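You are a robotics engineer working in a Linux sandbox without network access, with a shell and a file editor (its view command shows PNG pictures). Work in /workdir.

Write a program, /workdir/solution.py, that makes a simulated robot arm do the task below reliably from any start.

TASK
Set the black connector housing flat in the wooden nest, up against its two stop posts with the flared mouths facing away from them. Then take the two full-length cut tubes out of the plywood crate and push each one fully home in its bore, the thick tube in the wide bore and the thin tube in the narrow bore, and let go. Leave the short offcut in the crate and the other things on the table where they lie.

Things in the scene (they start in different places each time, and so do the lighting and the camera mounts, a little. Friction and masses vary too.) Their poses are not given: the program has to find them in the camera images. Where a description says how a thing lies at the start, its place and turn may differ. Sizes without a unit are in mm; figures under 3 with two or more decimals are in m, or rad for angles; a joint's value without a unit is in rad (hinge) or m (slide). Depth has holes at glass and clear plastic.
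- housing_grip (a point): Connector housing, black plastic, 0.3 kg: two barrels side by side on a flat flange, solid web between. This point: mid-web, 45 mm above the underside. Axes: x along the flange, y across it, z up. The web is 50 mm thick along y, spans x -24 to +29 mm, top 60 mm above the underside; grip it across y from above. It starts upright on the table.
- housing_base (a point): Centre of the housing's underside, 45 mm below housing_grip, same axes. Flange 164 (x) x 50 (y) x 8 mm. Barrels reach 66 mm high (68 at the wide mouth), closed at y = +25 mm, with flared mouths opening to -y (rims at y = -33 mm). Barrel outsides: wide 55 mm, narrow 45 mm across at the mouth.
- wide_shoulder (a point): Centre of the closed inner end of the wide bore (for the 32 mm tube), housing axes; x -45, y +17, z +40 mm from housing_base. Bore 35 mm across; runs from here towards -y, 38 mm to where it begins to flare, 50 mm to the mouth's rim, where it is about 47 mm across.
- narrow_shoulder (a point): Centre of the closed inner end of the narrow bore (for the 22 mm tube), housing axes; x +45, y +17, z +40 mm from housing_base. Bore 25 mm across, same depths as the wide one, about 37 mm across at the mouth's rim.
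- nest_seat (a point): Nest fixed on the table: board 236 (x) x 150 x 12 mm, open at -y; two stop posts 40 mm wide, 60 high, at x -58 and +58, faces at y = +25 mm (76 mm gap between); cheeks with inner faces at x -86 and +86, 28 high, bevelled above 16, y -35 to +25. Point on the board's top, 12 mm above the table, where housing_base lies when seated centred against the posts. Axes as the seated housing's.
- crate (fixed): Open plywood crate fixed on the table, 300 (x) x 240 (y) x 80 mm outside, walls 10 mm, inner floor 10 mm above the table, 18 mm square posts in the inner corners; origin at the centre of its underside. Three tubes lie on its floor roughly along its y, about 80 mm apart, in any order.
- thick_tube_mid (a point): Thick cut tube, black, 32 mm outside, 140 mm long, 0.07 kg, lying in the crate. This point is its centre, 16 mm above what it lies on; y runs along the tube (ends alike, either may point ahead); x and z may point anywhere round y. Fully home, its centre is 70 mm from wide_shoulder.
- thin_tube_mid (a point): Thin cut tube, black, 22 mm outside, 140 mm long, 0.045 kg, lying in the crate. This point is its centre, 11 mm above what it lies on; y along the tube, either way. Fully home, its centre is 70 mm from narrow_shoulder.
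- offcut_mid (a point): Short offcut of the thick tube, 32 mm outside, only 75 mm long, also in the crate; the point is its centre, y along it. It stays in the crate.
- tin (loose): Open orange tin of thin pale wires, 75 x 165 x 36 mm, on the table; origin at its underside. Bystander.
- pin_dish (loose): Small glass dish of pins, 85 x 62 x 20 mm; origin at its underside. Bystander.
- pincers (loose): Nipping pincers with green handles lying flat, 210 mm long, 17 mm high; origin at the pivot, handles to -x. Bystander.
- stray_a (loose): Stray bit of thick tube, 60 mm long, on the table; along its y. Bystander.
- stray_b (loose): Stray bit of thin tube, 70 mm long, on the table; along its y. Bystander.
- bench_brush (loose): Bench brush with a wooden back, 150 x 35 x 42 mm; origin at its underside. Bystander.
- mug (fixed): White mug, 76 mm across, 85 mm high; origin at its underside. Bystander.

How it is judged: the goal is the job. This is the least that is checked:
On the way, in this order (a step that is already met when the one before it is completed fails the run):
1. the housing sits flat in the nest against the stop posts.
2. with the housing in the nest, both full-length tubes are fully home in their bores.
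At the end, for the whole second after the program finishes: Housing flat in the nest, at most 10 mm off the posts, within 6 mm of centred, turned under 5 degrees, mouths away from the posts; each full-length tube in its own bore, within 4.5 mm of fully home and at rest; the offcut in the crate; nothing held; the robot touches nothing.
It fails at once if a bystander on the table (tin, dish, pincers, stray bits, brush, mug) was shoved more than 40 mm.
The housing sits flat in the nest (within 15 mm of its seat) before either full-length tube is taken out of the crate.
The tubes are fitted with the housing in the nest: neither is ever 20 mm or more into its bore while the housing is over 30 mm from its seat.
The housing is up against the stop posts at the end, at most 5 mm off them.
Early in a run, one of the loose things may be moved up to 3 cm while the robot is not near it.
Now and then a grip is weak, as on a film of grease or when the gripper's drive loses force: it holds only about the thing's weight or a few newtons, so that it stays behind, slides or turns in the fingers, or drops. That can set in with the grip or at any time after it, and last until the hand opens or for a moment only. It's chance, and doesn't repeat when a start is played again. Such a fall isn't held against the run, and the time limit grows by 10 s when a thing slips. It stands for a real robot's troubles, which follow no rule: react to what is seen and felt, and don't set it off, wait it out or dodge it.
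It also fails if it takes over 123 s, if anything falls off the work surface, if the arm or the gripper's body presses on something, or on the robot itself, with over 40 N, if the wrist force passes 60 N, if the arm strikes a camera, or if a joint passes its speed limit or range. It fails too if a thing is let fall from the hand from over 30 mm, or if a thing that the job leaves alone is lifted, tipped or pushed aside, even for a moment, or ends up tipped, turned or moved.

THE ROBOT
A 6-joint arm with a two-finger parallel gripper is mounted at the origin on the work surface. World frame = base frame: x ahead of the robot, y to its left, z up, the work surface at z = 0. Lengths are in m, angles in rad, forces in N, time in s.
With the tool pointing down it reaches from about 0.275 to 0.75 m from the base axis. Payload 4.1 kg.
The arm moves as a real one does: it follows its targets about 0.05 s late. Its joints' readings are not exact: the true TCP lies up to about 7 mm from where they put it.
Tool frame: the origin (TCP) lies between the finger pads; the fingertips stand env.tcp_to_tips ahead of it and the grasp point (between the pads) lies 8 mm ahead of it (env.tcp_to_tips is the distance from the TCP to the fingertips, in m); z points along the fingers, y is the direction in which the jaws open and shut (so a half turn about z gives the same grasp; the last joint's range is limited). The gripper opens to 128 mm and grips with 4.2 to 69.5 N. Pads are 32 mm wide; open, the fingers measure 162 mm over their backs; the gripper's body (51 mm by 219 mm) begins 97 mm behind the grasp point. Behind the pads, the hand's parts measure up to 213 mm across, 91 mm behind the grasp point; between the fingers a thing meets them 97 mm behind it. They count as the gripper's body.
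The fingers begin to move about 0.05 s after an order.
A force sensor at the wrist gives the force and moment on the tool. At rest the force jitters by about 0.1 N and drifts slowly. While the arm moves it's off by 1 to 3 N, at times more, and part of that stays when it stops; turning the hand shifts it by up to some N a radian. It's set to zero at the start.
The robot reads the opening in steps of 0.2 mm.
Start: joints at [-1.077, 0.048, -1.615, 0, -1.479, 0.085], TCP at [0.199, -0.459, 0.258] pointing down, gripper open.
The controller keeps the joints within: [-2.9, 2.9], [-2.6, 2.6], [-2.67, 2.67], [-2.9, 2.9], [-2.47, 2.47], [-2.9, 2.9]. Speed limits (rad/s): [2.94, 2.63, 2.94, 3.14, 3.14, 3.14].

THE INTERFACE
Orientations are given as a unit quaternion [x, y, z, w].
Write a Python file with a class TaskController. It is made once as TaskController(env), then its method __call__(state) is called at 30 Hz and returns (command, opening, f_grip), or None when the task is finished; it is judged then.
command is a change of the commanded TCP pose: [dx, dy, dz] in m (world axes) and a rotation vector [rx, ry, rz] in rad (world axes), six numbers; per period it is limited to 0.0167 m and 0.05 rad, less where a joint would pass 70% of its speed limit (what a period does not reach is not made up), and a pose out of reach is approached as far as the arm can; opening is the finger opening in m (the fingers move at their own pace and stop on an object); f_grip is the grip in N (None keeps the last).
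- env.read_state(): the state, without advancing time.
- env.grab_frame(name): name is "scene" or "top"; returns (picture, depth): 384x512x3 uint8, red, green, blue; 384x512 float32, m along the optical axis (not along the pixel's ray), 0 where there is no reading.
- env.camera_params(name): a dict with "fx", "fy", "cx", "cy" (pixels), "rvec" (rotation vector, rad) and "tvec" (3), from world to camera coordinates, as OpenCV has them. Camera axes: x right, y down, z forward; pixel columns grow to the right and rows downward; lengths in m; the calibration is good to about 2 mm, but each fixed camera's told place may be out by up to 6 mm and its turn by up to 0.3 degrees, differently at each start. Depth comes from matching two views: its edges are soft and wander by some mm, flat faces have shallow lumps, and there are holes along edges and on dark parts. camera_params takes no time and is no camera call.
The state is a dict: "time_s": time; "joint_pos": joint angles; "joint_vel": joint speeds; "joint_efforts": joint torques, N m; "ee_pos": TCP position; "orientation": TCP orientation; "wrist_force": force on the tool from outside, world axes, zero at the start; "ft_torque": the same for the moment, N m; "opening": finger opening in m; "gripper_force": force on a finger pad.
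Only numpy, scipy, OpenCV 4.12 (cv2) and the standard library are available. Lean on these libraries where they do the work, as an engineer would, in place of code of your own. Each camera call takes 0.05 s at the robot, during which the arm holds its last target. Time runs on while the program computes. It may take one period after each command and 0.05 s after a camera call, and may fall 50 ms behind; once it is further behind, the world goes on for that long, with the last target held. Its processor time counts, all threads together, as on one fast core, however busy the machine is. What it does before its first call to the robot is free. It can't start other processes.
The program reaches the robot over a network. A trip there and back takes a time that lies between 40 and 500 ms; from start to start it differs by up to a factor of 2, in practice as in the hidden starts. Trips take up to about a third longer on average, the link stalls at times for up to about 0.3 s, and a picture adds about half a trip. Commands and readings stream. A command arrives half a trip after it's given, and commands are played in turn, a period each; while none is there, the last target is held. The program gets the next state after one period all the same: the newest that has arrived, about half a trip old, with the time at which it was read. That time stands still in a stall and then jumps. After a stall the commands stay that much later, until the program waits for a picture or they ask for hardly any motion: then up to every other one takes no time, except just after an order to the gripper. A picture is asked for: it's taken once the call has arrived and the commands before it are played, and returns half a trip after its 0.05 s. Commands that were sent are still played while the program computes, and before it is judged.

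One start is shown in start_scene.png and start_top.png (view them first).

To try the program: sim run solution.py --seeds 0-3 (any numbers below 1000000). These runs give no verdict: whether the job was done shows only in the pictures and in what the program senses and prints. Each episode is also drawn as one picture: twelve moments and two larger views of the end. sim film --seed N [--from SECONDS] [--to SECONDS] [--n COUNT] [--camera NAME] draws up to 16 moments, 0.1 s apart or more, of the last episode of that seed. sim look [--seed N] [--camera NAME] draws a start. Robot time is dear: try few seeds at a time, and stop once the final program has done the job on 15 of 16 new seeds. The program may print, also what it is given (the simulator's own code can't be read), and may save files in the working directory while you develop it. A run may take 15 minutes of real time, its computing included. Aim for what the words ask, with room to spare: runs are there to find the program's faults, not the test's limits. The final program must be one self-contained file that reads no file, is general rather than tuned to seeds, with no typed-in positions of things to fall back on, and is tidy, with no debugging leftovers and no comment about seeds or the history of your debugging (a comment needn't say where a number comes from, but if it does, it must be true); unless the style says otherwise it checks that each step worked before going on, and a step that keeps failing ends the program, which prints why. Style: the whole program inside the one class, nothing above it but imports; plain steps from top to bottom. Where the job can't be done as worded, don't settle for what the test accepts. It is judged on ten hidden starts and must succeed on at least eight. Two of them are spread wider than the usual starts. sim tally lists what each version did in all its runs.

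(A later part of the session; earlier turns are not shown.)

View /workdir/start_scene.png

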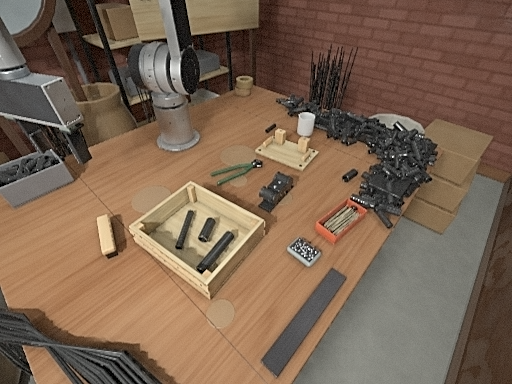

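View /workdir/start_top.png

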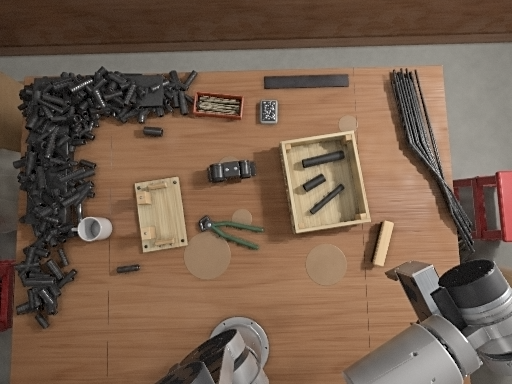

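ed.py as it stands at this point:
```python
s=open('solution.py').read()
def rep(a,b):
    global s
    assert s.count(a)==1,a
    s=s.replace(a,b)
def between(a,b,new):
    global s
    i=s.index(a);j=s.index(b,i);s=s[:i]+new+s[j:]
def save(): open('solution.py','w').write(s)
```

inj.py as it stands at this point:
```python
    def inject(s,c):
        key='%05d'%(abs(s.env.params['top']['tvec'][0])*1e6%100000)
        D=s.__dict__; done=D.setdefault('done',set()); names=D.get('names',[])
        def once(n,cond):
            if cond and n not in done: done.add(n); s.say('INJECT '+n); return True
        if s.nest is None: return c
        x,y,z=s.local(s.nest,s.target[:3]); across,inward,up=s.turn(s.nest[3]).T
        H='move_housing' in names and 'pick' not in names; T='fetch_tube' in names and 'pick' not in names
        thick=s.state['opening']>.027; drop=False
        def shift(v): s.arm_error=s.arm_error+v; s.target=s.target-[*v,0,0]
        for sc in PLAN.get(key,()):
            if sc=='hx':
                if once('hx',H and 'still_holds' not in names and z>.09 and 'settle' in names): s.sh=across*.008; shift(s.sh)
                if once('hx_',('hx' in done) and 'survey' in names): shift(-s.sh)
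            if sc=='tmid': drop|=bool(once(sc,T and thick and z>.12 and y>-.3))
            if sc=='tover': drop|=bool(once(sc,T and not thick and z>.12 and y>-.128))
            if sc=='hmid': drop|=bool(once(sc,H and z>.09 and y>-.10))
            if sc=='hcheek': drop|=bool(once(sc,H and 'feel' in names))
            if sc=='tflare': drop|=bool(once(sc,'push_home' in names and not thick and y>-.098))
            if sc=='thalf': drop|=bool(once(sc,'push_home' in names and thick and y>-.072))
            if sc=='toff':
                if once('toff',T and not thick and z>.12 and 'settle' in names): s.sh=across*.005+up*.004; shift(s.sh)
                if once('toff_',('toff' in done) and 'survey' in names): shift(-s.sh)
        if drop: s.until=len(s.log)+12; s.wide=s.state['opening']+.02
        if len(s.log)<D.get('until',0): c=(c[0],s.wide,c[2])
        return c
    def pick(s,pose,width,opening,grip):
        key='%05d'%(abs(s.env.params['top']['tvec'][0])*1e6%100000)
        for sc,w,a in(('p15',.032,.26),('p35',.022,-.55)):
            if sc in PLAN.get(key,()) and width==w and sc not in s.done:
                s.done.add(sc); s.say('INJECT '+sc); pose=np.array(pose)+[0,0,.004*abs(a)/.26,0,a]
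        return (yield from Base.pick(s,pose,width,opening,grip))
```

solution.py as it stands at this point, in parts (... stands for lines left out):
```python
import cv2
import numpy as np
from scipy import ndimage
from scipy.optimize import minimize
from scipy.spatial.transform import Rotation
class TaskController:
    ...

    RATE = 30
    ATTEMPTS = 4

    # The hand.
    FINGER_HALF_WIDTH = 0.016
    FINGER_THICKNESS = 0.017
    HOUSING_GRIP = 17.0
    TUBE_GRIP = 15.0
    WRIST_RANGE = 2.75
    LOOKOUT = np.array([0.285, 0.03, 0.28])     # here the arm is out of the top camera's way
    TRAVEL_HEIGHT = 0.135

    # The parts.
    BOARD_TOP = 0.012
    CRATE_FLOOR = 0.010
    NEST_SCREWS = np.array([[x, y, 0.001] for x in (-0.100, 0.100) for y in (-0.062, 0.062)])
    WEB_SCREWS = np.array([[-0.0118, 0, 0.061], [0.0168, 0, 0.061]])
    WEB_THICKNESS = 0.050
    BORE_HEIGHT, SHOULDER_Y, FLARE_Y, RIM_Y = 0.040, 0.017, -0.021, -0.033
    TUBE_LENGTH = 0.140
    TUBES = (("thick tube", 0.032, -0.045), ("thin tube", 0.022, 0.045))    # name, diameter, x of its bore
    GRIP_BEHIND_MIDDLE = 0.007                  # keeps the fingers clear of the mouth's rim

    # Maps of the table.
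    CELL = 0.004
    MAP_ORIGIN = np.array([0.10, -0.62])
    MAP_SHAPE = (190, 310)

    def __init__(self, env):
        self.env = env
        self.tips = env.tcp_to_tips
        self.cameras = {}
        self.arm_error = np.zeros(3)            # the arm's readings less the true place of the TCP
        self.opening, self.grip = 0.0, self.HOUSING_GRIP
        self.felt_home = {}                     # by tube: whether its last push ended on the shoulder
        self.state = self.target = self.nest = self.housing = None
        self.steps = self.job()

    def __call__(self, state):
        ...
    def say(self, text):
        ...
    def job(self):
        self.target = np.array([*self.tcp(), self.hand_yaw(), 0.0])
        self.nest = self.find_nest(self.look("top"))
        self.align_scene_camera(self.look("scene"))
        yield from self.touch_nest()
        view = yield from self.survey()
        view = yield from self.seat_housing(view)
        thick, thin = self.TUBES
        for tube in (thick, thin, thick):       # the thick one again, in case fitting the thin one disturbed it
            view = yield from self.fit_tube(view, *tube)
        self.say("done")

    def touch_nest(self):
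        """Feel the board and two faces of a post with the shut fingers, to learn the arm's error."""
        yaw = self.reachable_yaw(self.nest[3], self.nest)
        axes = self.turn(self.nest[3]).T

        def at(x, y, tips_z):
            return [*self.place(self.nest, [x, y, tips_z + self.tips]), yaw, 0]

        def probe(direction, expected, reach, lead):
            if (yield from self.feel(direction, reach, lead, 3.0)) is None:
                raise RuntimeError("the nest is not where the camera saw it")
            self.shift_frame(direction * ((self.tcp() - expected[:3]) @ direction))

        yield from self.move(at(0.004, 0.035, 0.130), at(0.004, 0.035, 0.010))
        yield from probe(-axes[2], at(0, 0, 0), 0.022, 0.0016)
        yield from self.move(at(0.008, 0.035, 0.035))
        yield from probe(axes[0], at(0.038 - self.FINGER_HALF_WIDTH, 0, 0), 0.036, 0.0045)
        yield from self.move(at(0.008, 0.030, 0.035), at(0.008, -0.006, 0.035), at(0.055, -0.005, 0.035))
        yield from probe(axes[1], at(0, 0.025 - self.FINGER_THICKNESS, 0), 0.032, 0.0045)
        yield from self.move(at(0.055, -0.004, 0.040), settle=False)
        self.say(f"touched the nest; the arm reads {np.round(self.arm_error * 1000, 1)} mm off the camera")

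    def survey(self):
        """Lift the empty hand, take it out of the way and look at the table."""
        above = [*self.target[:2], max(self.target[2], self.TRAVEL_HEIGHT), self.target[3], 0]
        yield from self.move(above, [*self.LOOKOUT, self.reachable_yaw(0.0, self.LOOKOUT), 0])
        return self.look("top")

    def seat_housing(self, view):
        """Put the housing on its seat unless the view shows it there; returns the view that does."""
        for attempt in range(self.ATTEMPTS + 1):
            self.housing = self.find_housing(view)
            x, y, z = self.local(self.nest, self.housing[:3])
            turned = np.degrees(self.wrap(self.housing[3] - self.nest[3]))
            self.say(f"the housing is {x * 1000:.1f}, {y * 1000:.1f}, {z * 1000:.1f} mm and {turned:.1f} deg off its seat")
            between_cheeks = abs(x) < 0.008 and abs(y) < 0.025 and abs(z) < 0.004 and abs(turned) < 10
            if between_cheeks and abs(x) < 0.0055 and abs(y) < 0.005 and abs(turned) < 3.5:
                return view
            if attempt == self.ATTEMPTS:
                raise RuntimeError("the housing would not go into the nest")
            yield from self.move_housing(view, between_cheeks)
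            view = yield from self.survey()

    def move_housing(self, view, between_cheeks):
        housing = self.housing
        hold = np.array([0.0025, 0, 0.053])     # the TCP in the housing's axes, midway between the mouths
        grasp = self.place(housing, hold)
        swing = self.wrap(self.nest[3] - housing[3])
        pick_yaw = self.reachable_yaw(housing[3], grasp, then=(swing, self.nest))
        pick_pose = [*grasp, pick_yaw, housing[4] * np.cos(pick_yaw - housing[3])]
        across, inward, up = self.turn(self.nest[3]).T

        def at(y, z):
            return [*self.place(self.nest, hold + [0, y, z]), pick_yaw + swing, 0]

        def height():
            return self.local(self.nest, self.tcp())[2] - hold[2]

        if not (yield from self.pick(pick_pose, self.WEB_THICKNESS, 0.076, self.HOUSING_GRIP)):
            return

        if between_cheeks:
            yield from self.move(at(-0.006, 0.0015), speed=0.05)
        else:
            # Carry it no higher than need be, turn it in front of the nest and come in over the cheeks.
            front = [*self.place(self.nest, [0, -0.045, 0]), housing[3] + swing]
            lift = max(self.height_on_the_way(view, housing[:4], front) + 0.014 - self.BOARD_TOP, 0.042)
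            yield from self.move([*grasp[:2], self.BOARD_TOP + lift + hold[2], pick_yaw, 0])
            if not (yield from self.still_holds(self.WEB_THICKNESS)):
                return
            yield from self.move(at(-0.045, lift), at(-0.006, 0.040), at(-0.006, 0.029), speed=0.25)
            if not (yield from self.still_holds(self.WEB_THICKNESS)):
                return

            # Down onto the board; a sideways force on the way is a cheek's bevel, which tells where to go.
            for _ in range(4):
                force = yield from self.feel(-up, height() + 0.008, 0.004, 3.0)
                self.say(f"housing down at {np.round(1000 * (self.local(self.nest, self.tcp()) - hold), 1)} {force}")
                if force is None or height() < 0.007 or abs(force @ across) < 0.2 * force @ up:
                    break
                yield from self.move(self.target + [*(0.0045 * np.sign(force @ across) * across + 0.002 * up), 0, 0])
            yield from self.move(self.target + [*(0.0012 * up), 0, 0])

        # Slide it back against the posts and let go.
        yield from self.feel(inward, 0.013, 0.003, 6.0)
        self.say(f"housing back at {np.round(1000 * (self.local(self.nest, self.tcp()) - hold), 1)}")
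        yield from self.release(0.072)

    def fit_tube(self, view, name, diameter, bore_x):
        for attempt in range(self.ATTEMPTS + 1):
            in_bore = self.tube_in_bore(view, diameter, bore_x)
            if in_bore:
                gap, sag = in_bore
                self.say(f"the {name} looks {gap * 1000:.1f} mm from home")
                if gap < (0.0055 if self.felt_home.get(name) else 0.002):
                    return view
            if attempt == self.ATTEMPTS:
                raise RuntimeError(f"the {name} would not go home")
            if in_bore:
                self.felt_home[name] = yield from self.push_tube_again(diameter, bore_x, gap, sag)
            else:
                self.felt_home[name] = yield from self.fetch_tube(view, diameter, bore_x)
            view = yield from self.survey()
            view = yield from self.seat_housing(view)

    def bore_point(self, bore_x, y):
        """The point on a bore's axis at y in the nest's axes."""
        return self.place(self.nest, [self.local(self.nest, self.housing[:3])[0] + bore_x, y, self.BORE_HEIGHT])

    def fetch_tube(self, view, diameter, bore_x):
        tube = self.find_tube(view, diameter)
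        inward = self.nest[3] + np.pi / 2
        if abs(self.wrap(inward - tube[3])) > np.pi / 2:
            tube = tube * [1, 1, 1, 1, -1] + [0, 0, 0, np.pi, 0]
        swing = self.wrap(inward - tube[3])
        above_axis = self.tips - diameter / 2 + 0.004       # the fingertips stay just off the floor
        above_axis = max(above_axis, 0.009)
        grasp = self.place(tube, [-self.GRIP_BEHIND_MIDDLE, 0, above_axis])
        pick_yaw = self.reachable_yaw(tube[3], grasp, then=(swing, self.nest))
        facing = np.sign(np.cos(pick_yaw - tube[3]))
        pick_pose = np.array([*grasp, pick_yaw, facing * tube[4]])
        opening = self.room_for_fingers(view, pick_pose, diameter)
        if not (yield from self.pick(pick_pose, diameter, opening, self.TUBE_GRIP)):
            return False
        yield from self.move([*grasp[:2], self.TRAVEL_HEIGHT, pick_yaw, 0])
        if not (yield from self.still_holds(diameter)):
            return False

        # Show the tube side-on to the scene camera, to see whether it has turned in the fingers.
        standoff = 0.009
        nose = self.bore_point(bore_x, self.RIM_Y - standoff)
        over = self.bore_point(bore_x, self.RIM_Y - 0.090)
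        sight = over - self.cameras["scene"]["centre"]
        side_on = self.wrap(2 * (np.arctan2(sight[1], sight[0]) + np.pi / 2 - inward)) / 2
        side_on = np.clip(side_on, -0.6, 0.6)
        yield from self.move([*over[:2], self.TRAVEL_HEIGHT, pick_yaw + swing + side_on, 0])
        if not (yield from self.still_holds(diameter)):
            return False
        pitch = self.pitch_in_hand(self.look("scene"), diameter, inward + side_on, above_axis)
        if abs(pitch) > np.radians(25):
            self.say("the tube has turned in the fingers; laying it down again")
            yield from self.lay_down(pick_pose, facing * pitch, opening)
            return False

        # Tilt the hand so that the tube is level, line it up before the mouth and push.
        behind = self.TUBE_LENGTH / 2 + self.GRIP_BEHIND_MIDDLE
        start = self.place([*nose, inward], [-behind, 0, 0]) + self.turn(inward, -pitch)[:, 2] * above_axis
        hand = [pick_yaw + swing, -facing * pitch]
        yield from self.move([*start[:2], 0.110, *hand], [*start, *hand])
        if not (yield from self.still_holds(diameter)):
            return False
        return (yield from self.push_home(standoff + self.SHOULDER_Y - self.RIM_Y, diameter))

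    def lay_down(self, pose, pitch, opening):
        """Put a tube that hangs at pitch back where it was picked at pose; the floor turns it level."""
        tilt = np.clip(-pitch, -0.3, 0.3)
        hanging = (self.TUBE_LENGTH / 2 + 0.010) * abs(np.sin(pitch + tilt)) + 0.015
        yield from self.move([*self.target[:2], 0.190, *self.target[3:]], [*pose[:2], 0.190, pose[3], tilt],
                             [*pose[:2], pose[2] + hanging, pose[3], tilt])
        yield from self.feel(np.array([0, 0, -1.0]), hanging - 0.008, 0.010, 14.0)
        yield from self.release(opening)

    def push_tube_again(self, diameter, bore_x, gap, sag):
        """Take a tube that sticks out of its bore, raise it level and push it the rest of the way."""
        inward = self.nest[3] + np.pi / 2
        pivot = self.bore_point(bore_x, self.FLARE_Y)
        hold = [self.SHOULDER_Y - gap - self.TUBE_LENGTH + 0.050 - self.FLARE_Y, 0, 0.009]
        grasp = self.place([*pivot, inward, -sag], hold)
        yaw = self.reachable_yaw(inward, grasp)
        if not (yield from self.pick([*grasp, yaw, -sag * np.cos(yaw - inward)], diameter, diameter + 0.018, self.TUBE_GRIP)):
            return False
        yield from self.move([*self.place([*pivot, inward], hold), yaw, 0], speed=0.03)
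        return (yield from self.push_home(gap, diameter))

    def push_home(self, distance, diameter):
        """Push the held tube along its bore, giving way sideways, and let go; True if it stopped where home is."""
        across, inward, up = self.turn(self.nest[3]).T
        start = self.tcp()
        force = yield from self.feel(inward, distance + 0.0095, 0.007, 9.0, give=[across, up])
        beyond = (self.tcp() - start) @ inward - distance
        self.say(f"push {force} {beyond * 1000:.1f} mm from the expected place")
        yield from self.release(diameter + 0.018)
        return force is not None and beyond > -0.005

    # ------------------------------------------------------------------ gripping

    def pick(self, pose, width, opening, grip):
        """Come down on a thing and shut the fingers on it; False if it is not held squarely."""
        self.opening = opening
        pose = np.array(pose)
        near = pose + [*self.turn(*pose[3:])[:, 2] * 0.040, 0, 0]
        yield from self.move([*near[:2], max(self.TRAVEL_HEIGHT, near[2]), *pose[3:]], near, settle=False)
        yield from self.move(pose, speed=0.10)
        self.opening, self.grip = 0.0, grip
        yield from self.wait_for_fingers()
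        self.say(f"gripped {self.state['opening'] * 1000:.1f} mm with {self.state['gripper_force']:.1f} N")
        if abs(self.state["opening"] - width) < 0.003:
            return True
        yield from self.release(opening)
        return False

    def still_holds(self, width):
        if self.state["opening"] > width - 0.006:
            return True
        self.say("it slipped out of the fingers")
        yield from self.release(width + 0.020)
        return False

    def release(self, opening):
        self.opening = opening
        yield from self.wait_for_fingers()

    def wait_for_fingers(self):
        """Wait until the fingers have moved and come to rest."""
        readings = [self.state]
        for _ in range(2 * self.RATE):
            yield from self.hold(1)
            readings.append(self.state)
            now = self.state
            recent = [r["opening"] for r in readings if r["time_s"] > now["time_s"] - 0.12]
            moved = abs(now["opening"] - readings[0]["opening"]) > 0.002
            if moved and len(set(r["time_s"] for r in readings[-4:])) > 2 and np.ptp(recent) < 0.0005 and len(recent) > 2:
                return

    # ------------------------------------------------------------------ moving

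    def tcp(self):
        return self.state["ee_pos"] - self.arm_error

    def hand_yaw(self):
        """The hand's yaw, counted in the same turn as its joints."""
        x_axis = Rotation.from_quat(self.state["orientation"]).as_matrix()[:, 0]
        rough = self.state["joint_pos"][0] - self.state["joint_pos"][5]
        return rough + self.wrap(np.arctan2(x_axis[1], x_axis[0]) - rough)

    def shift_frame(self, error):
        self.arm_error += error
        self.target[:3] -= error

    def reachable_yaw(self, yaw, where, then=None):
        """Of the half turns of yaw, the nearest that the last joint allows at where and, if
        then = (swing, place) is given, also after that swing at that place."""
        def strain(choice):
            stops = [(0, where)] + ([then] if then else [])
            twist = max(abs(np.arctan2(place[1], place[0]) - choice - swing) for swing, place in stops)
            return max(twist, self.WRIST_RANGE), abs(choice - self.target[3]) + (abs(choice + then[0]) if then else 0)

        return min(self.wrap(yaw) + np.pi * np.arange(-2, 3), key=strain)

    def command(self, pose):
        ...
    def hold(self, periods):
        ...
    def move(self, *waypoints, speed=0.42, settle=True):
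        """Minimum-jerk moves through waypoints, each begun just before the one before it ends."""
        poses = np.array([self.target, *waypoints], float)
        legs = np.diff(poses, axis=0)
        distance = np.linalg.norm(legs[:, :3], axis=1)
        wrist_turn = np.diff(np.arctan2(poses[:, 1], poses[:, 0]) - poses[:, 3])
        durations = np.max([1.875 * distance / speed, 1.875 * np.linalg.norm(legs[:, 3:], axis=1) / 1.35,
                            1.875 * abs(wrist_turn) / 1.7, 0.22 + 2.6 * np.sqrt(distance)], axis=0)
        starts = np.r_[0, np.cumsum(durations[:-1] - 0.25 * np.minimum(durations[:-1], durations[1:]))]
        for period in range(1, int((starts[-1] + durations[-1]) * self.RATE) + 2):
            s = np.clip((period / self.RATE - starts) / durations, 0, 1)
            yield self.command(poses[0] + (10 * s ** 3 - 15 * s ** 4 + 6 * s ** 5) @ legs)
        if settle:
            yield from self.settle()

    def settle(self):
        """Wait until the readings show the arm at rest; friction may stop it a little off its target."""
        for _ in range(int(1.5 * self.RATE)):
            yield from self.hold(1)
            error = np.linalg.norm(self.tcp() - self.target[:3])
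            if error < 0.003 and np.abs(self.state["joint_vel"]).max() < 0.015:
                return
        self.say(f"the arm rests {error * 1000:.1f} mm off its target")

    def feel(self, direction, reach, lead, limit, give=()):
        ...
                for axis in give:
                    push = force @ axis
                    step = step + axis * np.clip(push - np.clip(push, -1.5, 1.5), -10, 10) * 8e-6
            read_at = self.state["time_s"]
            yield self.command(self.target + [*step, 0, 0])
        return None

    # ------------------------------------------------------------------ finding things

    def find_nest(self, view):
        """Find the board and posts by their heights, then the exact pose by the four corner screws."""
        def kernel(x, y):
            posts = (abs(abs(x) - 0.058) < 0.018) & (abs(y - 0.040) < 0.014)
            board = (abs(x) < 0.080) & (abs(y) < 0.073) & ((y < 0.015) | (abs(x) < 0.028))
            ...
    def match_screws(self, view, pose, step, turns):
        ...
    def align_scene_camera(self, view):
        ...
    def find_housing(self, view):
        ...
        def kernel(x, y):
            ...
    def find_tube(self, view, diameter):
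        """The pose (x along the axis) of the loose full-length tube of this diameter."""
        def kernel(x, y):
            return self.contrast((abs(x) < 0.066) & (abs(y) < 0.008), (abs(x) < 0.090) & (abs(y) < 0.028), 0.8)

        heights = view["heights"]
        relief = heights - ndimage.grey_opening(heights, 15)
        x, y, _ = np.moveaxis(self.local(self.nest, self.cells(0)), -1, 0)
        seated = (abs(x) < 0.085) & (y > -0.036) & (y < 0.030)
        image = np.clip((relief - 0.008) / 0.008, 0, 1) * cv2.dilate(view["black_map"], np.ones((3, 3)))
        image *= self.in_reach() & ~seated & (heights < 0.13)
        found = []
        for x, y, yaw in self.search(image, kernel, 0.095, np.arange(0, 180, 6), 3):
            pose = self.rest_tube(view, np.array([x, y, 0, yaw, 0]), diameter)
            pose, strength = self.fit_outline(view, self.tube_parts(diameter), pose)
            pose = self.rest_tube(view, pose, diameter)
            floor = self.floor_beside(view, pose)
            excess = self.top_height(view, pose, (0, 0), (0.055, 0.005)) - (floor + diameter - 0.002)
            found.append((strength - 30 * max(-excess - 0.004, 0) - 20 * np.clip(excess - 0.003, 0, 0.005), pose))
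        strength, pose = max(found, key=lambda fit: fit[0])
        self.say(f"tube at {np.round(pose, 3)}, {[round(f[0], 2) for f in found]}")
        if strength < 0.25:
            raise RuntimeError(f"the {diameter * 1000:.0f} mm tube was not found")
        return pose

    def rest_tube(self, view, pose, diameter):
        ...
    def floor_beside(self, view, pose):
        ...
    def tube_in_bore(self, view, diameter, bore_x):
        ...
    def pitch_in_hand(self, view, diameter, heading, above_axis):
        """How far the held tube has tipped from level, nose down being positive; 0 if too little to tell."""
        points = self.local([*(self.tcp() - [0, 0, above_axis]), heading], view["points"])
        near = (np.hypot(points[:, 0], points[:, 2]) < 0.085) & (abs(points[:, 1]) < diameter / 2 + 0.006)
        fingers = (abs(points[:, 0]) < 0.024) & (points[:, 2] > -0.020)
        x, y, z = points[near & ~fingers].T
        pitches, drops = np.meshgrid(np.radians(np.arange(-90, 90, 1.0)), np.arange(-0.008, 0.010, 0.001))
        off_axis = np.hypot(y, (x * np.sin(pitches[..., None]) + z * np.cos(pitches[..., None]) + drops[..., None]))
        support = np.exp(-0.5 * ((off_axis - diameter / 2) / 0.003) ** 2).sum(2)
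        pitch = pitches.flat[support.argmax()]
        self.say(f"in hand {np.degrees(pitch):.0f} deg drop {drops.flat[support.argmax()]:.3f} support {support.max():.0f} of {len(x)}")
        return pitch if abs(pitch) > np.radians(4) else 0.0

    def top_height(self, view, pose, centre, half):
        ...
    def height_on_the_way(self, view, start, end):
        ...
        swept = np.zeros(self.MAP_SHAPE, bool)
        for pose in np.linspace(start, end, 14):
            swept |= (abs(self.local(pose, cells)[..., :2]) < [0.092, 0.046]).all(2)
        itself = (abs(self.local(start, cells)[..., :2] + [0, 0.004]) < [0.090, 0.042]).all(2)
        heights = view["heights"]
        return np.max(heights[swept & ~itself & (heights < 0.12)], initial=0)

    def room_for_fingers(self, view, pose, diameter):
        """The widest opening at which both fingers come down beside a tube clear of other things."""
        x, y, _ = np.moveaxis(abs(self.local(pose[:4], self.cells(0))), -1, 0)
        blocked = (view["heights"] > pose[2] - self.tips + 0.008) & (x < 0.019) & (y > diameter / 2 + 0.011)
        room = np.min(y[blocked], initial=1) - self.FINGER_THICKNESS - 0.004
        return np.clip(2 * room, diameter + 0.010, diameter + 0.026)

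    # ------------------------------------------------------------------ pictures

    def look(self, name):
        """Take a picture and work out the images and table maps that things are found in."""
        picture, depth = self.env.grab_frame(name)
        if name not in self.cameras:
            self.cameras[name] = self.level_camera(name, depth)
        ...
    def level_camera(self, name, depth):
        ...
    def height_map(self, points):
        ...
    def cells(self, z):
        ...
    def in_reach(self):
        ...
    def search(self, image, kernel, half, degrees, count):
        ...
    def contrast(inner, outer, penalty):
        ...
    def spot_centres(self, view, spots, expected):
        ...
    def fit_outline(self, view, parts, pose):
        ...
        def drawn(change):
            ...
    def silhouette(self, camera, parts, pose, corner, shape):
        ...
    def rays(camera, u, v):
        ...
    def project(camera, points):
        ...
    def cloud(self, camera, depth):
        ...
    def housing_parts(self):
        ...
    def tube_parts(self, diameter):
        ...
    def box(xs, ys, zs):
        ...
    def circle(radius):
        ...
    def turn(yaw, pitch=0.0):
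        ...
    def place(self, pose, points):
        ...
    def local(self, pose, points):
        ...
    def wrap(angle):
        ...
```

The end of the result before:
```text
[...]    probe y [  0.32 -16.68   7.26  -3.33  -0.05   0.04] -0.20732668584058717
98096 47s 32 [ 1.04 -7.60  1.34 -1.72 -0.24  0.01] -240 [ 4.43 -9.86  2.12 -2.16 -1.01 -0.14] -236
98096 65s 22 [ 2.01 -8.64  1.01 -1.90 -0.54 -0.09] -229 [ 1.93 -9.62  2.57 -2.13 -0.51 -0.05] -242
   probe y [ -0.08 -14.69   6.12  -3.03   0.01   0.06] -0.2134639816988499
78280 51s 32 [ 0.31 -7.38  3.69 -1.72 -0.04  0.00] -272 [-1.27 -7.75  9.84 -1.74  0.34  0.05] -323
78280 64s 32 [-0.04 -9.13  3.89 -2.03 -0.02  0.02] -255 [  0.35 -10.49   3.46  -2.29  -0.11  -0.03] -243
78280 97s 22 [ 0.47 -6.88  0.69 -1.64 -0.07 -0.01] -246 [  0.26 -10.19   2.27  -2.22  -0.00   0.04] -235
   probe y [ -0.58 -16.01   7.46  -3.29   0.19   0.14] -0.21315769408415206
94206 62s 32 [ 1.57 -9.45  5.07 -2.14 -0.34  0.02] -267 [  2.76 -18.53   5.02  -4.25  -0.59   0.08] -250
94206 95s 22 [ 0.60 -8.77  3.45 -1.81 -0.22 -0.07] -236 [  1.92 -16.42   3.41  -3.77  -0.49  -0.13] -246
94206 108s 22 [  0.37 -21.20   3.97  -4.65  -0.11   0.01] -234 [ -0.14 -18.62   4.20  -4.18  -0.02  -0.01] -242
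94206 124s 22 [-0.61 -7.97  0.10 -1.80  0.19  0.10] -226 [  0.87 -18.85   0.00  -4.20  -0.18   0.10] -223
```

```bash
cd /workdir; sim film --seed 6 --from 95.6 --to 96.45 --n 2 --camera scene;  sim film --seed 6 --from 92 --to 96.45 --n 2 --camera top
```

```bash
cd /workdir; ls -t pics | head -3; python3 -c "
import cv2,glob,os,numpy as np
f=sorted(glob.glob('pics/part*_6.png'),key=os.path.getmtime)[-2:]
a,b=[cv2.imread(x) for x in f];print(a.shape,b.shape)
w=a.shape[1]//2 if a.shape[1]<1100 else a.shape[1]//4
cv2.imwrite('pics/a.png',np.vstack([cv2.resize(x[:,:2*w],(1800,675),interpolation=cv2.INTER_CUBIC) for x in (a,b)]))"
```

View /workdir/pics/a.png

```text
picture: /workdir/pics/part_2_6.png
picture: /workdir/pics/part_3_6.png
```

```text
part_3_6.png
part_2_6.png
part_1_0.png
(450, 1200, 3) (450, 1200, 3)
```

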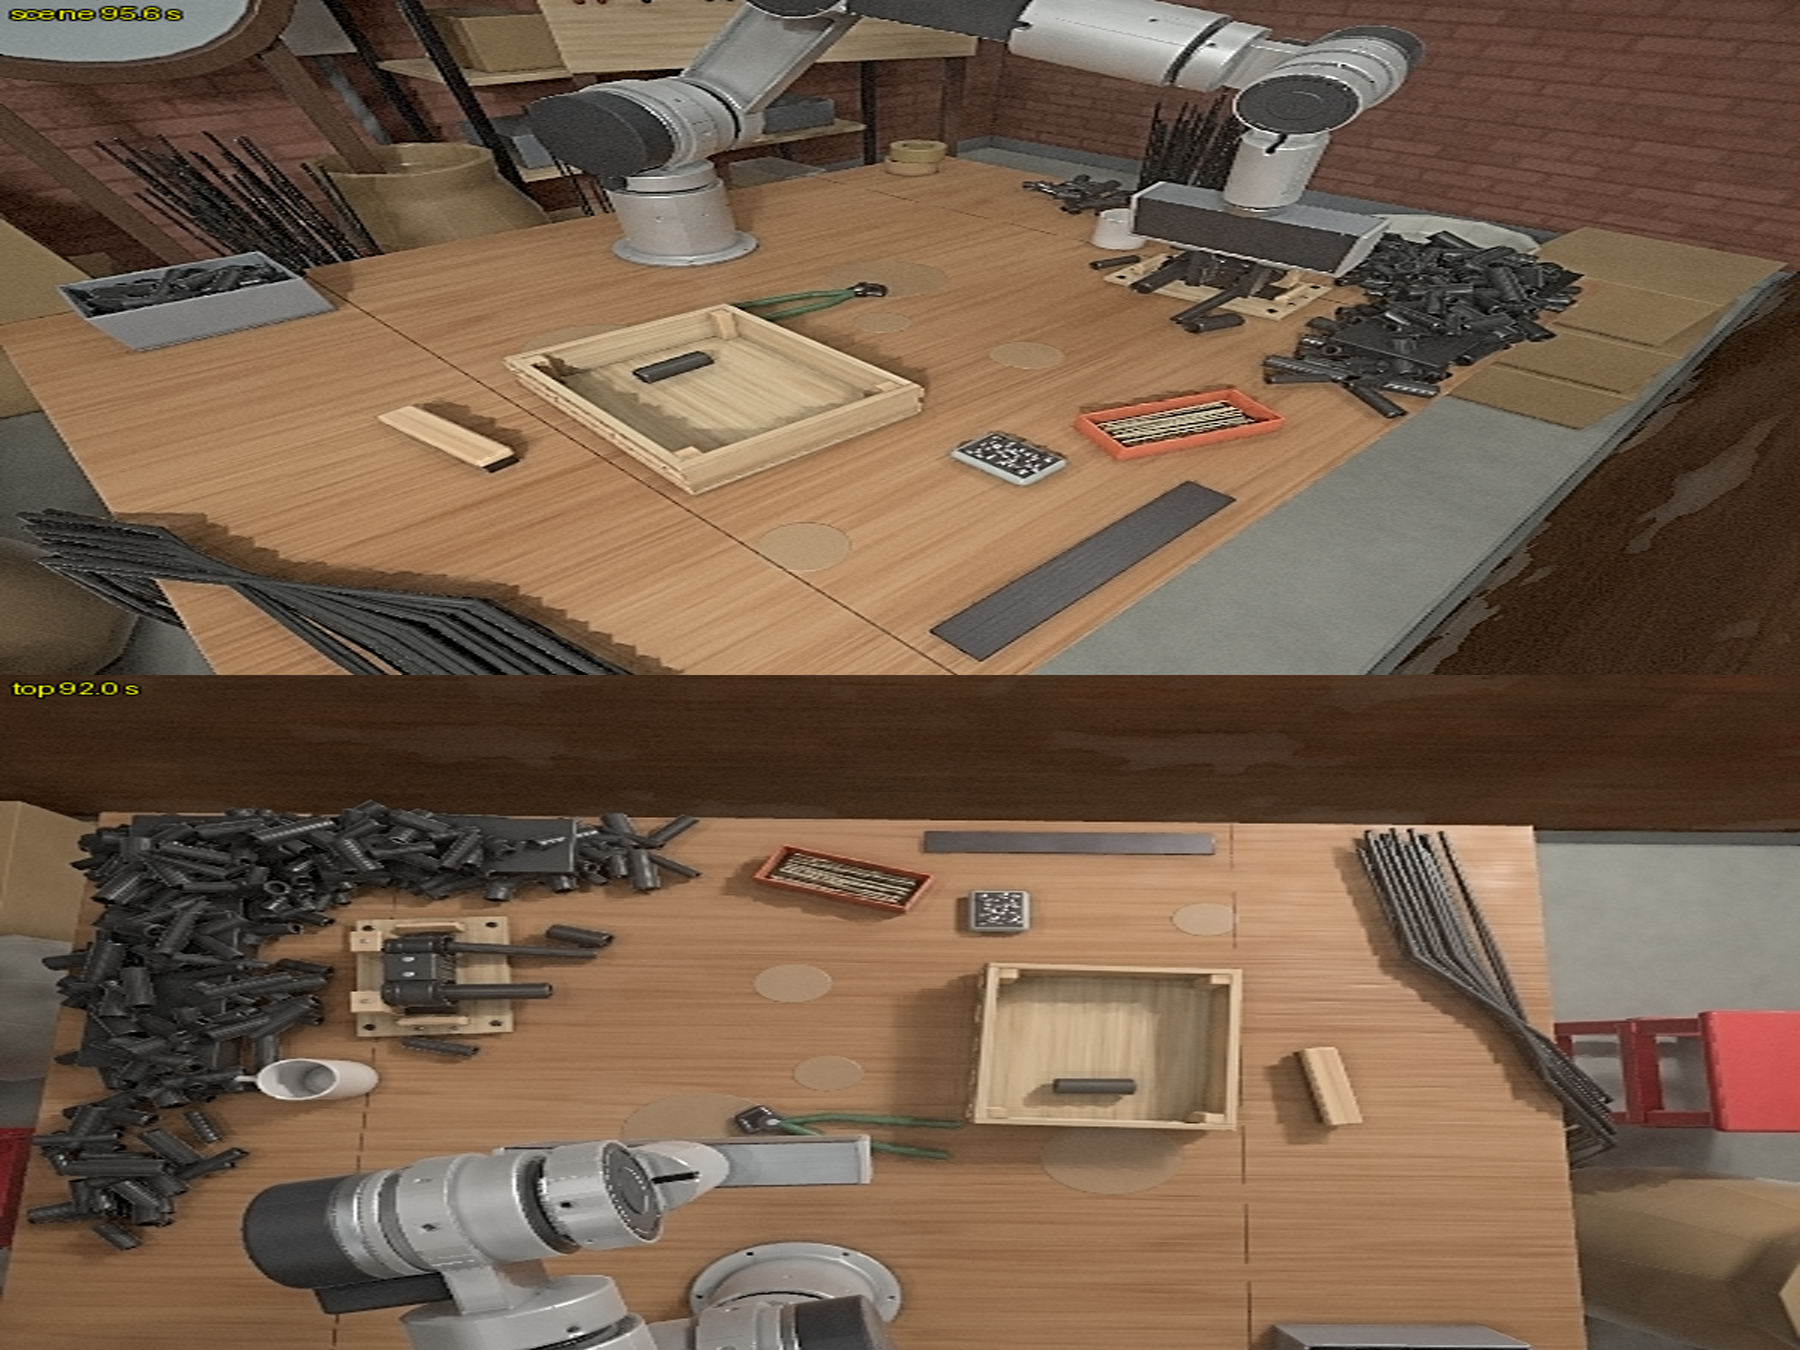

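```bash
cd /workdir; python3 - <<'E'
from ed import *
rep("TUBE_GRIP = 15.0","TUBE_GRIP = 20.0")
rep("HOUSING_GRIP = 17.0","HOUSING_GRIP = 18.0")
rep("    GRIP_BEHIND_MIDDLE = 0.007                  # keeps the fingers clear of the mouth's rim\n","")
rep("        self.opening, self.grip = 0.0, self.HOUSING_GRIP\n","        self.force_zero = np.zeros(3)\n        self.opening, self.grip = 0.0, self.HOUSING_GRIP\n")
rep("self.state = self.target = self.nest","self.state = self.target = self.home = self.nest")
rep("        self.target = np.array([*self.tcp(), self.hand_yaw(), 0.0])\n","        self.home = np.array([*self.tcp(), self.hand_yaw(), 0.0])\n        self.target = self.home.copy()\n")
between("    def touch_nest","    def seat_housing",'''    def touch_nest(self):
        """Feel the board and two faces of the nearer post with the shut fingers, to learn the arm's error."""
        yaw = self.reachable_yaw(self.nest[3], self.nest)
        across, inward, up = self.turn(self.nest[3]).T
        side = np.copysign(1, -across @ self.nest[:3])

        def at(x, y, tips_z):
            return [*self.place(self.nest, [side * x, y, tips_z + self.tips]), yaw, 0]

        def probe(direction, expected, reach, lead):
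            yield from self.tare()
            if (yield from self.feel(direction, reach, lead, 3.0)) is None:
                raise RuntimeError("the nest is not where the camera saw it")
            error = direction * ((self.tcp() - expected[:3]) @ direction)
            self.arm_error += error
            self.target[:3] -= error

        yield from self.move(at(0, 0.035, 0.130), at(0, 0.035, 0.011))
        yield from probe(-up, at(0, 0, 0), 0.022, 0.0016)
        yield from self.move(at(0.005, 0.035, 0.035))
        yield from probe(side * across, at(0.038 - self.FINGER_HALF_WIDTH, 0, 0), 0.038, 0.0045)
        yield from self.move(at(0.008, 0.030, 0.035), at(0.008, -0.013, 0.035), at(0.055, -0.012, 0.035))
        yield from probe(inward, at(0, 0.025 - self.FINGER_THICKNESS, 0), 0.040, 0.0045)
        yield from self.move(at(0.055, -0.004, 0.040), settle=False)
        self.say(f"touched the nest; the arm reads {np.round(self.arm_error * 1000, 1)} mm off the camera")

    def survey(self, lookout=None):
        """Lift the empty hand, take it out of the way and look at the table."""
        if lookout is None:
            lookout = [*self.LOOKOUT, self.reachable_yaw(0.0, self.LOOKOUT), 0]
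        above = [*self.target[:2], max(self.target[2], self.TRAVEL_HEIGHT), self.target[3], 0]
        yield from self.move(above, lookout)
        return self.look("top")

''')
rep('''            yield from self.move(at(-0.006, 0.0015), speed=0.05)
''','''            yield from self.move(at(-0.006, 0.0015), speed=0.05)
            yield from self.tare()
''')
rep('''            for _ in range(4):
                force = yield from self.feel(-up''','''            yield from self.tare()
            for _ in range(4):
                force = yield from self.feel(-up''')
rep("yield from self.move(self.target + [*(0.0045 * np.sign(force @ across) * across + 0.002 * up), 0, 0])","yield from self.nudge(0.0045 * np.sign(force @ across) * across + 0.002 * up)")
rep("yield from self.move(self.target + [*(0.0012 * up), 0, 0])","yield from self.nudge(0.0012 * up)")
rep("self.push_tube_again(diameter, bore_x, gap, sag)","self.push_tube_again(view, diameter, bore_x, gap, sag)")
between("    def fetch_tube","    def still_holds",'''    def fetch_tube(self, view, diameter, bore_x):
        """Pick up a loose tube and push it into its bore; True if it was felt to go home."""
        tube = self.find_tube(view, diameter)
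        if tube is None:                        # a dropped tube may have rolled under the arm
            view = yield from self.survey(self.home)
            tube = self.find_tube(view, diameter)
            yield from self.move([*self.LOOKOUT, self.target[3], 0], settle=False)
        if tube is None:
            raise RuntimeError(f"the {diameter * 1000:.0f} mm tube is nowhere to be seen")
        if not 0.24 < np.hypot(*tube[:2]) < 0.78:
            raise RuntimeError(f"the {diameter * 1000:.0f} mm tube lies out of reach")

        # Grip it a little behind its middle, which keeps the fingers clear of the mouth's rim.
        inward = self.nest[3] + np.pi / 2
        if abs(self.wrap(inward - tube[3])) > np.pi / 2:
            tube = tube * [1, 1, 1, 1, -1] + [0, 0, 0, np.pi, 0]
        swing = self.wrap(inward - tube[3])
        hold, opening, tight = self.plan_grip(view, tube, diameter, (-0.007, -0.020, -0.033))
        grasp = self.place(tube, hold)
        pick_yaw = self.reachable_yaw(tube[3], grasp, then=(swing, self.nest))
        facing = np.cos(pick_yaw - tube[3])
        pick_pose = [*grasp, pick_yaw, facing * tube[4]]
        if not (yield from self.pick(pick_pose, diameter, opening, self.TUBE_GRIP, tight)):
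            return False
        yield from self.move([*grasp[:2], self.TRAVEL_HEIGHT, pick_yaw, 0])
        if not (yield from self.still_holds(diameter)):
            return False

        # Show the tube side-on to the scene camera, to see whether it has turned in the fingers.
        standoff, to_nose = 0.010, self.TUBE_LENGTH / 2 - hold[0]
        before_mouth = self.bore_point(bore_x, self.RIM_Y - standoff - to_nose)
        sight = before_mouth - self.cameras["scene"]["centre"]
        side_on = np.clip(self.wrap(2 * (np.arctan2(sight[1], sight[0]) + np.pi / 2 - inward)) / 2, -0.6, 0.6)
        yield from self.move([*before_mouth[:2], self.TRAVEL_HEIGHT, pick_yaw + swing + side_on, 0], speed=0.36)
        if not (yield from self.still_holds(diameter)):
            return False
        pitch = self.pitch_in_hand(self.look("scene"), diameter, inward + side_on, hold[2])
        if abs(pitch) > np.radians(25):
            self.say("the tube has turned in the fingers; laying it down again")
            yield from self.lay_down(pick_pose, facing * pitch, opening)
            return False

        # Tilt the hand so that the tube is level, line it up before the mouth and push.
        start = before_mouth + self.turn(inward, -pitch)[:, 2] * hold[2]
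        hand = [pick_yaw + swing, -facing * pitch]
        yield from self.move([*start[:2], 0.115, *hand], [*start, *hand])
        if not (yield from self.still_holds(diameter)):
            return False
        return (yield from self.push_home(standoff + self.SHOULDER_Y - self.RIM_Y, diameter, opening))

    def lay_down(self, pose, pitch, opening):
        """Put a tube that hangs at pitch back where it was picked at pose; the floor turns it level."""
        tilt = np.clip(-pitch, -0.3, 0.3)
        hanging = (self.TUBE_LENGTH / 2 + 0.010) * abs(np.sin(pitch + tilt)) + 0.015
        yield from self.move([*self.target[:2], 0.190, *self.target[3:]], [*pose[:2], 0.190, pose[3], tilt],
                             [*pose[:2], pose[2] + hanging, pose[3], tilt])
        yield from self.tare()
        yield from self.feel(np.array([0, 0, -1.0]), hanging - 0.008, 0.008, 14.0)
        yield from self.release(opening)

    def push_tube_again(self, view, diameter, bore_x, gap, sag):
        """Take a tube that sticks out of its bore, bring it into line and push it the rest of the way."""
        inward = self.nest[3] + np.pi / 2
        pivot = self.bore_point(bore_x, self.FLARE_Y)
        to_middle = self.SHOULDER_Y - gap - self.TUBE_LENGTH / 2 - self.FLARE_Y
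        guess = np.array([*self.place([*pivot, inward, -sag], [to_middle, 0, 0]), inward, -sag])
        tube, _ = self.fit_outline(view, self.tube_parts(diameter), guess)
        tube[:3] -= self.turn(*tube[3:])[:, 0] * self.local(guess, tube[:3])[0]     # its hidden end tells nothing
        hold, opening, tight = self.plan_grip(view, tube, diameter, (-0.018, -0.032, -0.046, -0.007))
        grasp = self.place(tube, hold)
        yaw = self.reachable_yaw(tube[3], grasp)
        if not (yield from self.pick([*grasp, yaw, -sag * np.cos(yaw - tube[3])], diameter, opening, self.TUBE_GRIP, tight)):
            return False
        in_line = self.place([*pivot, inward], hold + [to_middle - 0.002, 0, 0])
        yield from self.move([*in_line, yaw + inward - tube[3], 0], speed=0.04)
        return (yield from self.push_home(gap + 0.002, diameter, opening))

    def push_home(self, distance, diameter, opening):
        """Push the held tube along its bore, giving way sideways, and let go; True if it stopped where home is."""
        across, inward, up = self.turn(self.nest[3]).T
        home = self.target[:3] + distance * inward
        yield from self.tare()
        for blind_step in (0.003, -0.006, 0.009, -0.012, 0.006, None):
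            reach = (home - self.target[:3]) @ inward + 0.0095
            force = yield from self.feel(inward, reach, 0.007, 6.0, give=[across, up])
            short = (home - self.tcp()) @ inward
            self.say(f"push {force} {-short * 1000:.1f} mm from the expected place")
            if force is None or short < 0.020 or blind_step is None:
                break
            # Caught at the mouth: back off and move the way the flare points or, on the flat rim, up and down.
            slope = force / abs(force @ inward) + inward
            steepness = np.linalg.norm(slope)
            yield from self.nudge(-0.003 * inward)
            yield from self.nudge(0.0025 * slope / steepness if steepness > 0.2 else blind_step * up)
        yield from self.release(min(opening, diameter + 0.018))
        return force is not None and short < 0.004

    # ------------------------------------------------------------------ gripping

    def plan_grip(self, view, tube, diameter, places):
        """The first of places along a tube where both fingers have room, or else the roomiest.

        Returns the TCP in the tube's axes, the opening to come down with, and whether the room is tight."""
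        above_axis = max(self.tips + 0.004 - diameter / 2, 0.009)       # the fingertips stay just off the floor
        x, y, z = np.moveaxis(self.local(tube, self.cells(view["heights"])), -1, 0)
        beside = (z > above_axis - self.tips + 0.007) & (abs(y) > diameter / 2 + 0.011) & (view["heights"] < 0.12)
        rooms = [2 * (np.min(abs(y[beside & (abs(x - place) < 0.019)]), initial=1) - self.FINGER_THICKNESS - 0.002)
                 for place in places]
        best = np.argmax(np.minimum(rooms, diameter + 0.018))
        opening = np.clip(rooms[best], diameter + 0.010, diameter + 0.026)
        self.say(f"rooms {np.round(rooms, 3)}")
        return np.array([places[best], 0, above_axis]), opening, rooms[best] < diameter + 0.012

    def pick(self, pose, width, opening, grip, tight=False):
        """Come down on a thing, by feel if the room is tight, and grip it; False if it is not held squarely."""
        self.opening = opening
        pose = np.array(pose)
        up = self.turn(*pose[3:])[:, 2]
        near = pose + [*(0.040 * up), 0, 0]
        yield from self.move([*near[:2], max(self.TRAVEL_HEIGHT, near[2]), *pose[3:]], near, settle=tight)
        if tight:
            yield from self.tare()
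            yield from self.feel(-up, 0.040, 0.0022, 8.0)
        else:
            yield from self.move(pose, speed=0.08)
        self.opening, self.grip = 0.0, grip
        yield from self.wait_for_fingers()
        if abs(self.state["opening"] - width) < 0.003:
            return True
        self.say(f"the fingers shut to {self.state['opening'] * 1000:.0f} mm instead of {width * 1000:.0f}")
        yield from self.release(opening)
        return False

''')
between("    def shift_frame","    def reachable_yaw","")
between("    def settle","    # ------------------------------------------------------------------ finding",'''    def nudge(self, shift):
        yield from self.move(self.target + [*shift, 0, 0], settle=False)

    def settle(self):
        """Wait until the readings show the arm at rest; friction may stop it a little off its target."""
        for _ in range(2 * self.RATE):
            yield from self.hold(1)
            error = np.linalg.norm(self.tcp() - self.target[:3])
            still = np.abs(self.state["joint_vel"]).max() < 0.015
            if still and error < 0.003:
                return
        if still and error > 0.005:             # the controller has cut the move short, as at the edge of its reach
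            self.say(f"the arm stopped {error * 1000:.0f} mm short of its target")
            self.target[:3] = self.tcp()

    def tare(self):
        """Take the wrist force of the resting, free hand as zero."""
        forces = []
        for _ in range(3):
            yield from self.hold(1)
            forces.append(self.state["wrist_force"])
        self.force_zero = np.mean(forces, 0)

    def feel(self, direction, reach, lead, limit, give=()):
        """Creep along direction until a force of limit resists and return that force; None if reach is used up.

        The target runs only about lead ahead of the last reading, which bounds the force however late
        the readings are. The hand gives way to forces along the axes in give."""
        for _ in range(self.RATE):              # the readings may still show the contact before
            if (self.force_zero - self.state["wrist_force"]) @ direction < limit / 2:
                break
            yield from self.hold(1)
        end, read_at = self.target[:3] + reach * direction, self.state["time_s"]
        for _ in range(15 * self.RATE):
            force = self.state["wrist_force"] - self.force_zero
            ahead = (self.target[:3] - self.tcp()) @ direction
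            if -force @ direction > limit:
                yield from self.nudge(-max(ahead - 0.0003, 0) * direction)      # only rest against it
                return force
            if (end - self.tcp()) @ direction < 0.001:
                break
            fresh, read_at = self.state["time_s"] > read_at, self.state["time_s"]
            advance = min(0.25 * (lead - ahead), (end - self.target[:3]) @ direction)
            step = direction * np.clip(advance, 0.00006 * fresh, lead / 8)      # a slight creep breaks stiction
            for axis in give if fresh else ():
                push = force @ axis
                step += axis * np.clip(push - np.clip(push, -1.5, 1.5), -10, 10) * 8e-6
            yield self.command(self.target + [*step, 0, 0])
        return None

''')
between("    def room_for_fingers","    # ------------------------------------------------------------------ pictures","")
rep('''        if strength < 0.25:
            raise RuntimeError(f"the {diameter * 1000:.0f} mm tube was not found")
        return pose''','''        return pose if strength > 0.25 else None''')
rep("full-length tube of this diameter.","full-length tube of this diameter, or None.")
rep("return pitch if abs(pitch) > np.radians(4) else 0.0","return pitch if support.max() > 20 and abs(pitch) > np.radians(4) else 0.0")
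rep("np.arange(-0.008, 0.010, 0.001)","np.arange(-0.004, 0.016, 0.001)")
rep("1.875 * np.linalg.norm(legs[:, 3:], axis=1) / 1.35,","1.875 * (abs(legs[:, 3]) + 2 * abs(legs[:, 4])) / 1.35,")
rep("1.875 * abs(wrist_turn) / 1.7","1.875 * (abs(wrist_turn) + 2 * abs(legs[:, 4])) / 1.7")
rep("[0] + bore_x, y, self.BORE_HEIGHT])","[0] + bore_x, y, self.BORE_HEIGHT + 0.0005])")
save()
E
sed -i 's/def pick(s,pose,width,opening,grip)/def pick(s,pose,width,opening,grip,tight=False)/; s/Base.pick(s,pose,width,opening,grip)/Base.pick(s,pose,width,opening,grip,tight)/; s/s.sh=across\*.005+up\*.004/s.sh=across*.003-up*.006/; s/T and not thick and z>.12 and .settle. in names/T and not thick and s.state["opening"]>.02 and z>.12 and y>-.2 and "settle" in names/' inj.py
cat solution.py devtail.py inj.py > dev.py; echo "PLAN={'86589':['tmid','toff'],'00924':['hcheek','tflare'],'94206':['p35']}" >> dev.py;  sim run dev.py --seeds 0,3,6 | grep -v raised
```

```text
seed 0: stopped at 123.01 s: out of time (123.01 s, 1.62 s of it while the program computed)
  peaks (forces smoothed over 0.04 s; joint_speed as a share of its limit): {'wrist_N': 25.26, 'joint_speed': 0.57}
  printed:
     19.4 s: touched the nest; the arm reads [-4.2  3.6  2.3] mm off the camera
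     22.1 s: the housing is 147.7, -237.9, -12.0 mm and -109.9 deg off its seat
     37.6 s: housing down at [ 0.1 -6.2 -0.7] [-1.26475391 -0.2491921   3.4267869 ]
     39.6 s: housing back at [-0.1 -0.   0.7]
     43.1 s: the housing is -3.6, -2.0, -0.0 mm and 0.3 deg off its seat
     43.1 s: tube at [ 0.43  -0.291  0.026  1.47   0.   ], [np.float64(0.22), np.float64(0.56), np.float64(0.21)]
     43.1 s: rooms [0.098 0.086 0.072]
     51.6 s: INJECT tmid
     53.0 s: it slipped out of the fingers
     55.9 s: the housing is -3.6, -2.1, -0.0 mm and 0.3 deg off its seat
     55.9 s: tube at [ 0.349 -0.278  0.026  1.331  0.   ], [np.float64(0.17), np.float64(0.17), np.float64(0.1)]
     59.3 s: tube at [0.149 0.194 0.016 1.012 0.   ], [np.float64(0.19), np.float64(0.46), np.float64(0.2)]
     62.2 s: rooms [0.513 0.537 1.962]
     71.1 s: in hand -1 deg drop 0.007 support 64 of 134
     78.8 s: push [ 3.20462374 -6.79589616  1.24851109] 1.7 mm from the expected place
     83.0 s: the housing is -3.7, -1.5, -0.0 mm and 0.8 deg off its seat
     83.0 s: lower 0.0026 sag 0.052 rough -0.1250 end -0.1253
     83.0 s: the thick tube looks 2.5 mm from home
     83.0 s: tube at [ 0.352 -0.279  0.021  1.323  0.   ], [np.float64(0.55), np.float64(0.54), np.float64(0.05)]
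     83.0 s: rooms [0.079 0.075 0.067]
     92.4 s: INJECT toff
     93.0 s: in hand -2 deg drop 0.012 support 39 of 68
     97.5 s: push [-0.49671407 -6.23039233  4.08841771] -37.3 mm from the expected place
     99.5 s: push [ 1.81304986 -7.50789626  2.0727928 ] -29.1 mm from the expected place
    101.1 s: push [ 1.03780707 -7.7703291   0.81961266] -30.7 mm from the expected place
    102.8 s: push [  0.46601149 -12.7597243   -3.32543754] -34.5 mm from the expected place
    104.4 s: push [ 0.89543193 -8.98886964 -0.73511375] -33.6 mm from the expected place
    106.1 s: push [  0.60637295 -10.53338791  -3.40510486] -33.6 mm from the expected place
    106.8 s: INJECT toff_
    109.9 s: the housing is -1.3, -1.9, -0.0 mm and 0.5 deg off its seat
    109.9 s: lower 0.0076 sag 0.280 rough -0.1690 end -0.1710
    109.9 s: the thin tube looks 53.5 mm from home
    109.9 s: rooms [0.107 0.107 0.315 0.107]
    119.7 s: push [ 0.28595295 -6.31870118  0.350871  ] -33.7 mm from the expected place
seed 3: ran (106.03 s, 1.53 s of it while the program computed)
  peaks (forces smoothed over 0.04 s; joint_speed as a share of its limit): {'wrist_N': 24.87, 'joint_speed': 0.56}
  printed:
     18.7 s: touched the nest; the arm reads [1.1 1.5 2.9] mm off the camera
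     21.6 s: the housing is 30.7, -186.0, -12.0 mm and -9.5 deg off its seat
     33.9 s: housing down at [ 0.1 -6.2  0.2] [-3.24145027 -3.20885516 21.64613121]
     35.9 s: housing back at [-0.1 -0.1  1. ]
     39.5 s: the housing is 0.6, -2.0, -0.0 mm and 0.2 deg off its seat
     39.5 s: tube at [ 0.497 -0.326  0.026  1.442  0.   ], [np.float64(0.11), np.float64(0.59), np.float64(0.08)]
     39.5 s: rooms [0.078 0.076 0.076]
     49.5 s: in hand 2 deg drop 0.004 support 88 of 158
     56.6 s: push [ 1.04538806e+00 -8.00887979e+00 -1.13872753e-03] 3.9 mm from the expected place
     60.3 s: the housing is 0.3, -2.3, -0.0 mm and 0.5 deg off its seat
     60.3 s: lower 0.0010 sag 0.044 rough -0.1250 end -0.1257
     60.3 s: the thick tube looks 2.8 mm from home
     60.3 s: tube at [ 0.572 -0.35   0.021  1.199  0.   ], [np.float64(0.57), np.float64(0.56), np.float64(0.56)]
     60.3 s: rooms [0.092 0.103 0.112]
     60.3 s: INJECT p35
     71.9 s: it slipped out of the fingers
     75.0 s: the housing is 0.3, -2.2, -0.0 mm and 0.5 deg off its seat
     75.0 s: tube at [ 0.531 -0.408  0.021  0.284  0.   ], [np.float64(0.48), np.float64(0.5), np.float64(0.48)]
     75.0 s: rooms [0.023 0.006 0.006]
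     93.3 s: in hand 1 deg drop 0.005 support 56 of 95
    100.3 s: push [-0.05764715 -6.28642224 -0.32691336] -2.0 mm from the expected place
    103.9 s: the housing is 0.3, -2.3, -0.0 mm and -0.0 deg off its seat
    103.9 s: lower 0.0048 sag 0.102 rough -0.1210 end -0.1246
    103.9 s: the thin tube looks 2.3 mm from home
    103.9 s: lower 0.0038 sag 0.078 rough -0.1230 end -0.1252
    103.9 s: the thick tube looks 2.7 mm from home
    103.9 s: done
    KEY 94206
seed 6: stopped at 123.01 s: out of time (123.01 s, 1.49 s of it while the program computed)
  peaks (forces smoothed over 0.04 s; joint_speed as a share of its limit): {'wrist_N': 19.34, 'joint_speed': 0.55}
  printed:
     17.2 s: touched the nest; the arm reads [5.2 2.7 3.2] mm off the camera
     20.3 s: the housing is -123.6, -253.9, -12.0 mm and -135.7 deg off its seat
     32.1 s: INJECT hcheek
     32.8 s: housing down at [-0.1 -6.1 25.2] [ 0.02499748 -0.34794245  3.20600231]
     35.0 s: housing back at [-0.1  6.1 29.6]
     38.9 s: the housing is -0.4, -7.6, -0.0 mm and -0.5 deg off its seat
     46.0 s: housing back at [-0.  -0.3  1.5]
     49.8 s: the housing is -0.1, -1.9, -0.0 mm and 0.5 deg off its seat
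     49.8 s: tube at [ 0.473 -0.294  0.026  1.507  0.   ], [np.float64(-0.01), np.float64(0.45), np.float64(-0.09)]
     49.8 s: rooms [0.063 0.064 0.068]
     59.5 s: in hand 1 deg drop 0.007 support 64 of 129
     66.0 s: push [ 1.40988952 -6.12922585 -0.73477916] 3.8 mm from the expected place
     69.9 s: the housing is -0.1, -2.0, -0.0 mm and 1.1 deg off its seat
     69.9 s: lower 0.0017 sag 0.036 rough -0.1210 end -0.1256
     69.9 s: the thick tube looks 2.7 mm from home
     69.9 s: tube at [ 0.538 -0.271  0.021  1.397  0.   ], [np.float64(0.38), np.float64(0.01), np.float64(0.33)]
     69.9 s: rooms [0.11 0.11 0.11]
     79.5 s: in hand 0 deg drop 0.007 support 51 of 89
     82.8 s: INJECT tflare
     84.2 s: push [-0.42432973 -6.60475188  6.12221736] -23.2 mm from the expected place
     86.3 s: push [ 0.36193166 -6.01270452  6.0630498 ] -12.6 mm from the expected place
     90.3 s: the housing is -0.1, -1.8, -0.0 mm and -0.2 deg off its seat
     90.3 s: lower 0.0120 sag 0.313 rough -0.1770 end -0.1749
     90.3 s: the thin tube looks 58.7 mm from home
     90.3 s: rooms [0.007 0.006 0.006 0.008]
    101.0 s: the fingers shut to 11 mm instead of 22
    105.1 s: the housing is -0.1, -1.9, -0.0 mm and 0.4 deg off its seat
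    105.1 s: lower 0.0138 sag 0.327 rough -0.1810 end -0.1815
    105.1 s: the thin tube looks 66.0 mm from home
    105.1 s: rooms [0.009 0.007 0.006 0.011]
    113.4 s: the fingers shut to 0 mm instead of 22
    117.3 s: the housing is -0.1, -1.9, -0.0 mm and -0.2 deg off its seat
    117.3 s: lower 0.0138 sag 0.349 rough -0.1770 end -0.1718
    117.3 s: the thin tube looks 57.2 mm from home
    117.3 s: rooms [0.011 0.009 0.008 0.029]
seed 0 drawn, picture: /workdir/pics/film_25_0.png
seed 3 drawn, picture: /workdir/pics/film_25_3.png
seed 6 drawn, picture: /workdir/pics/film_25_6.png
3 run
```

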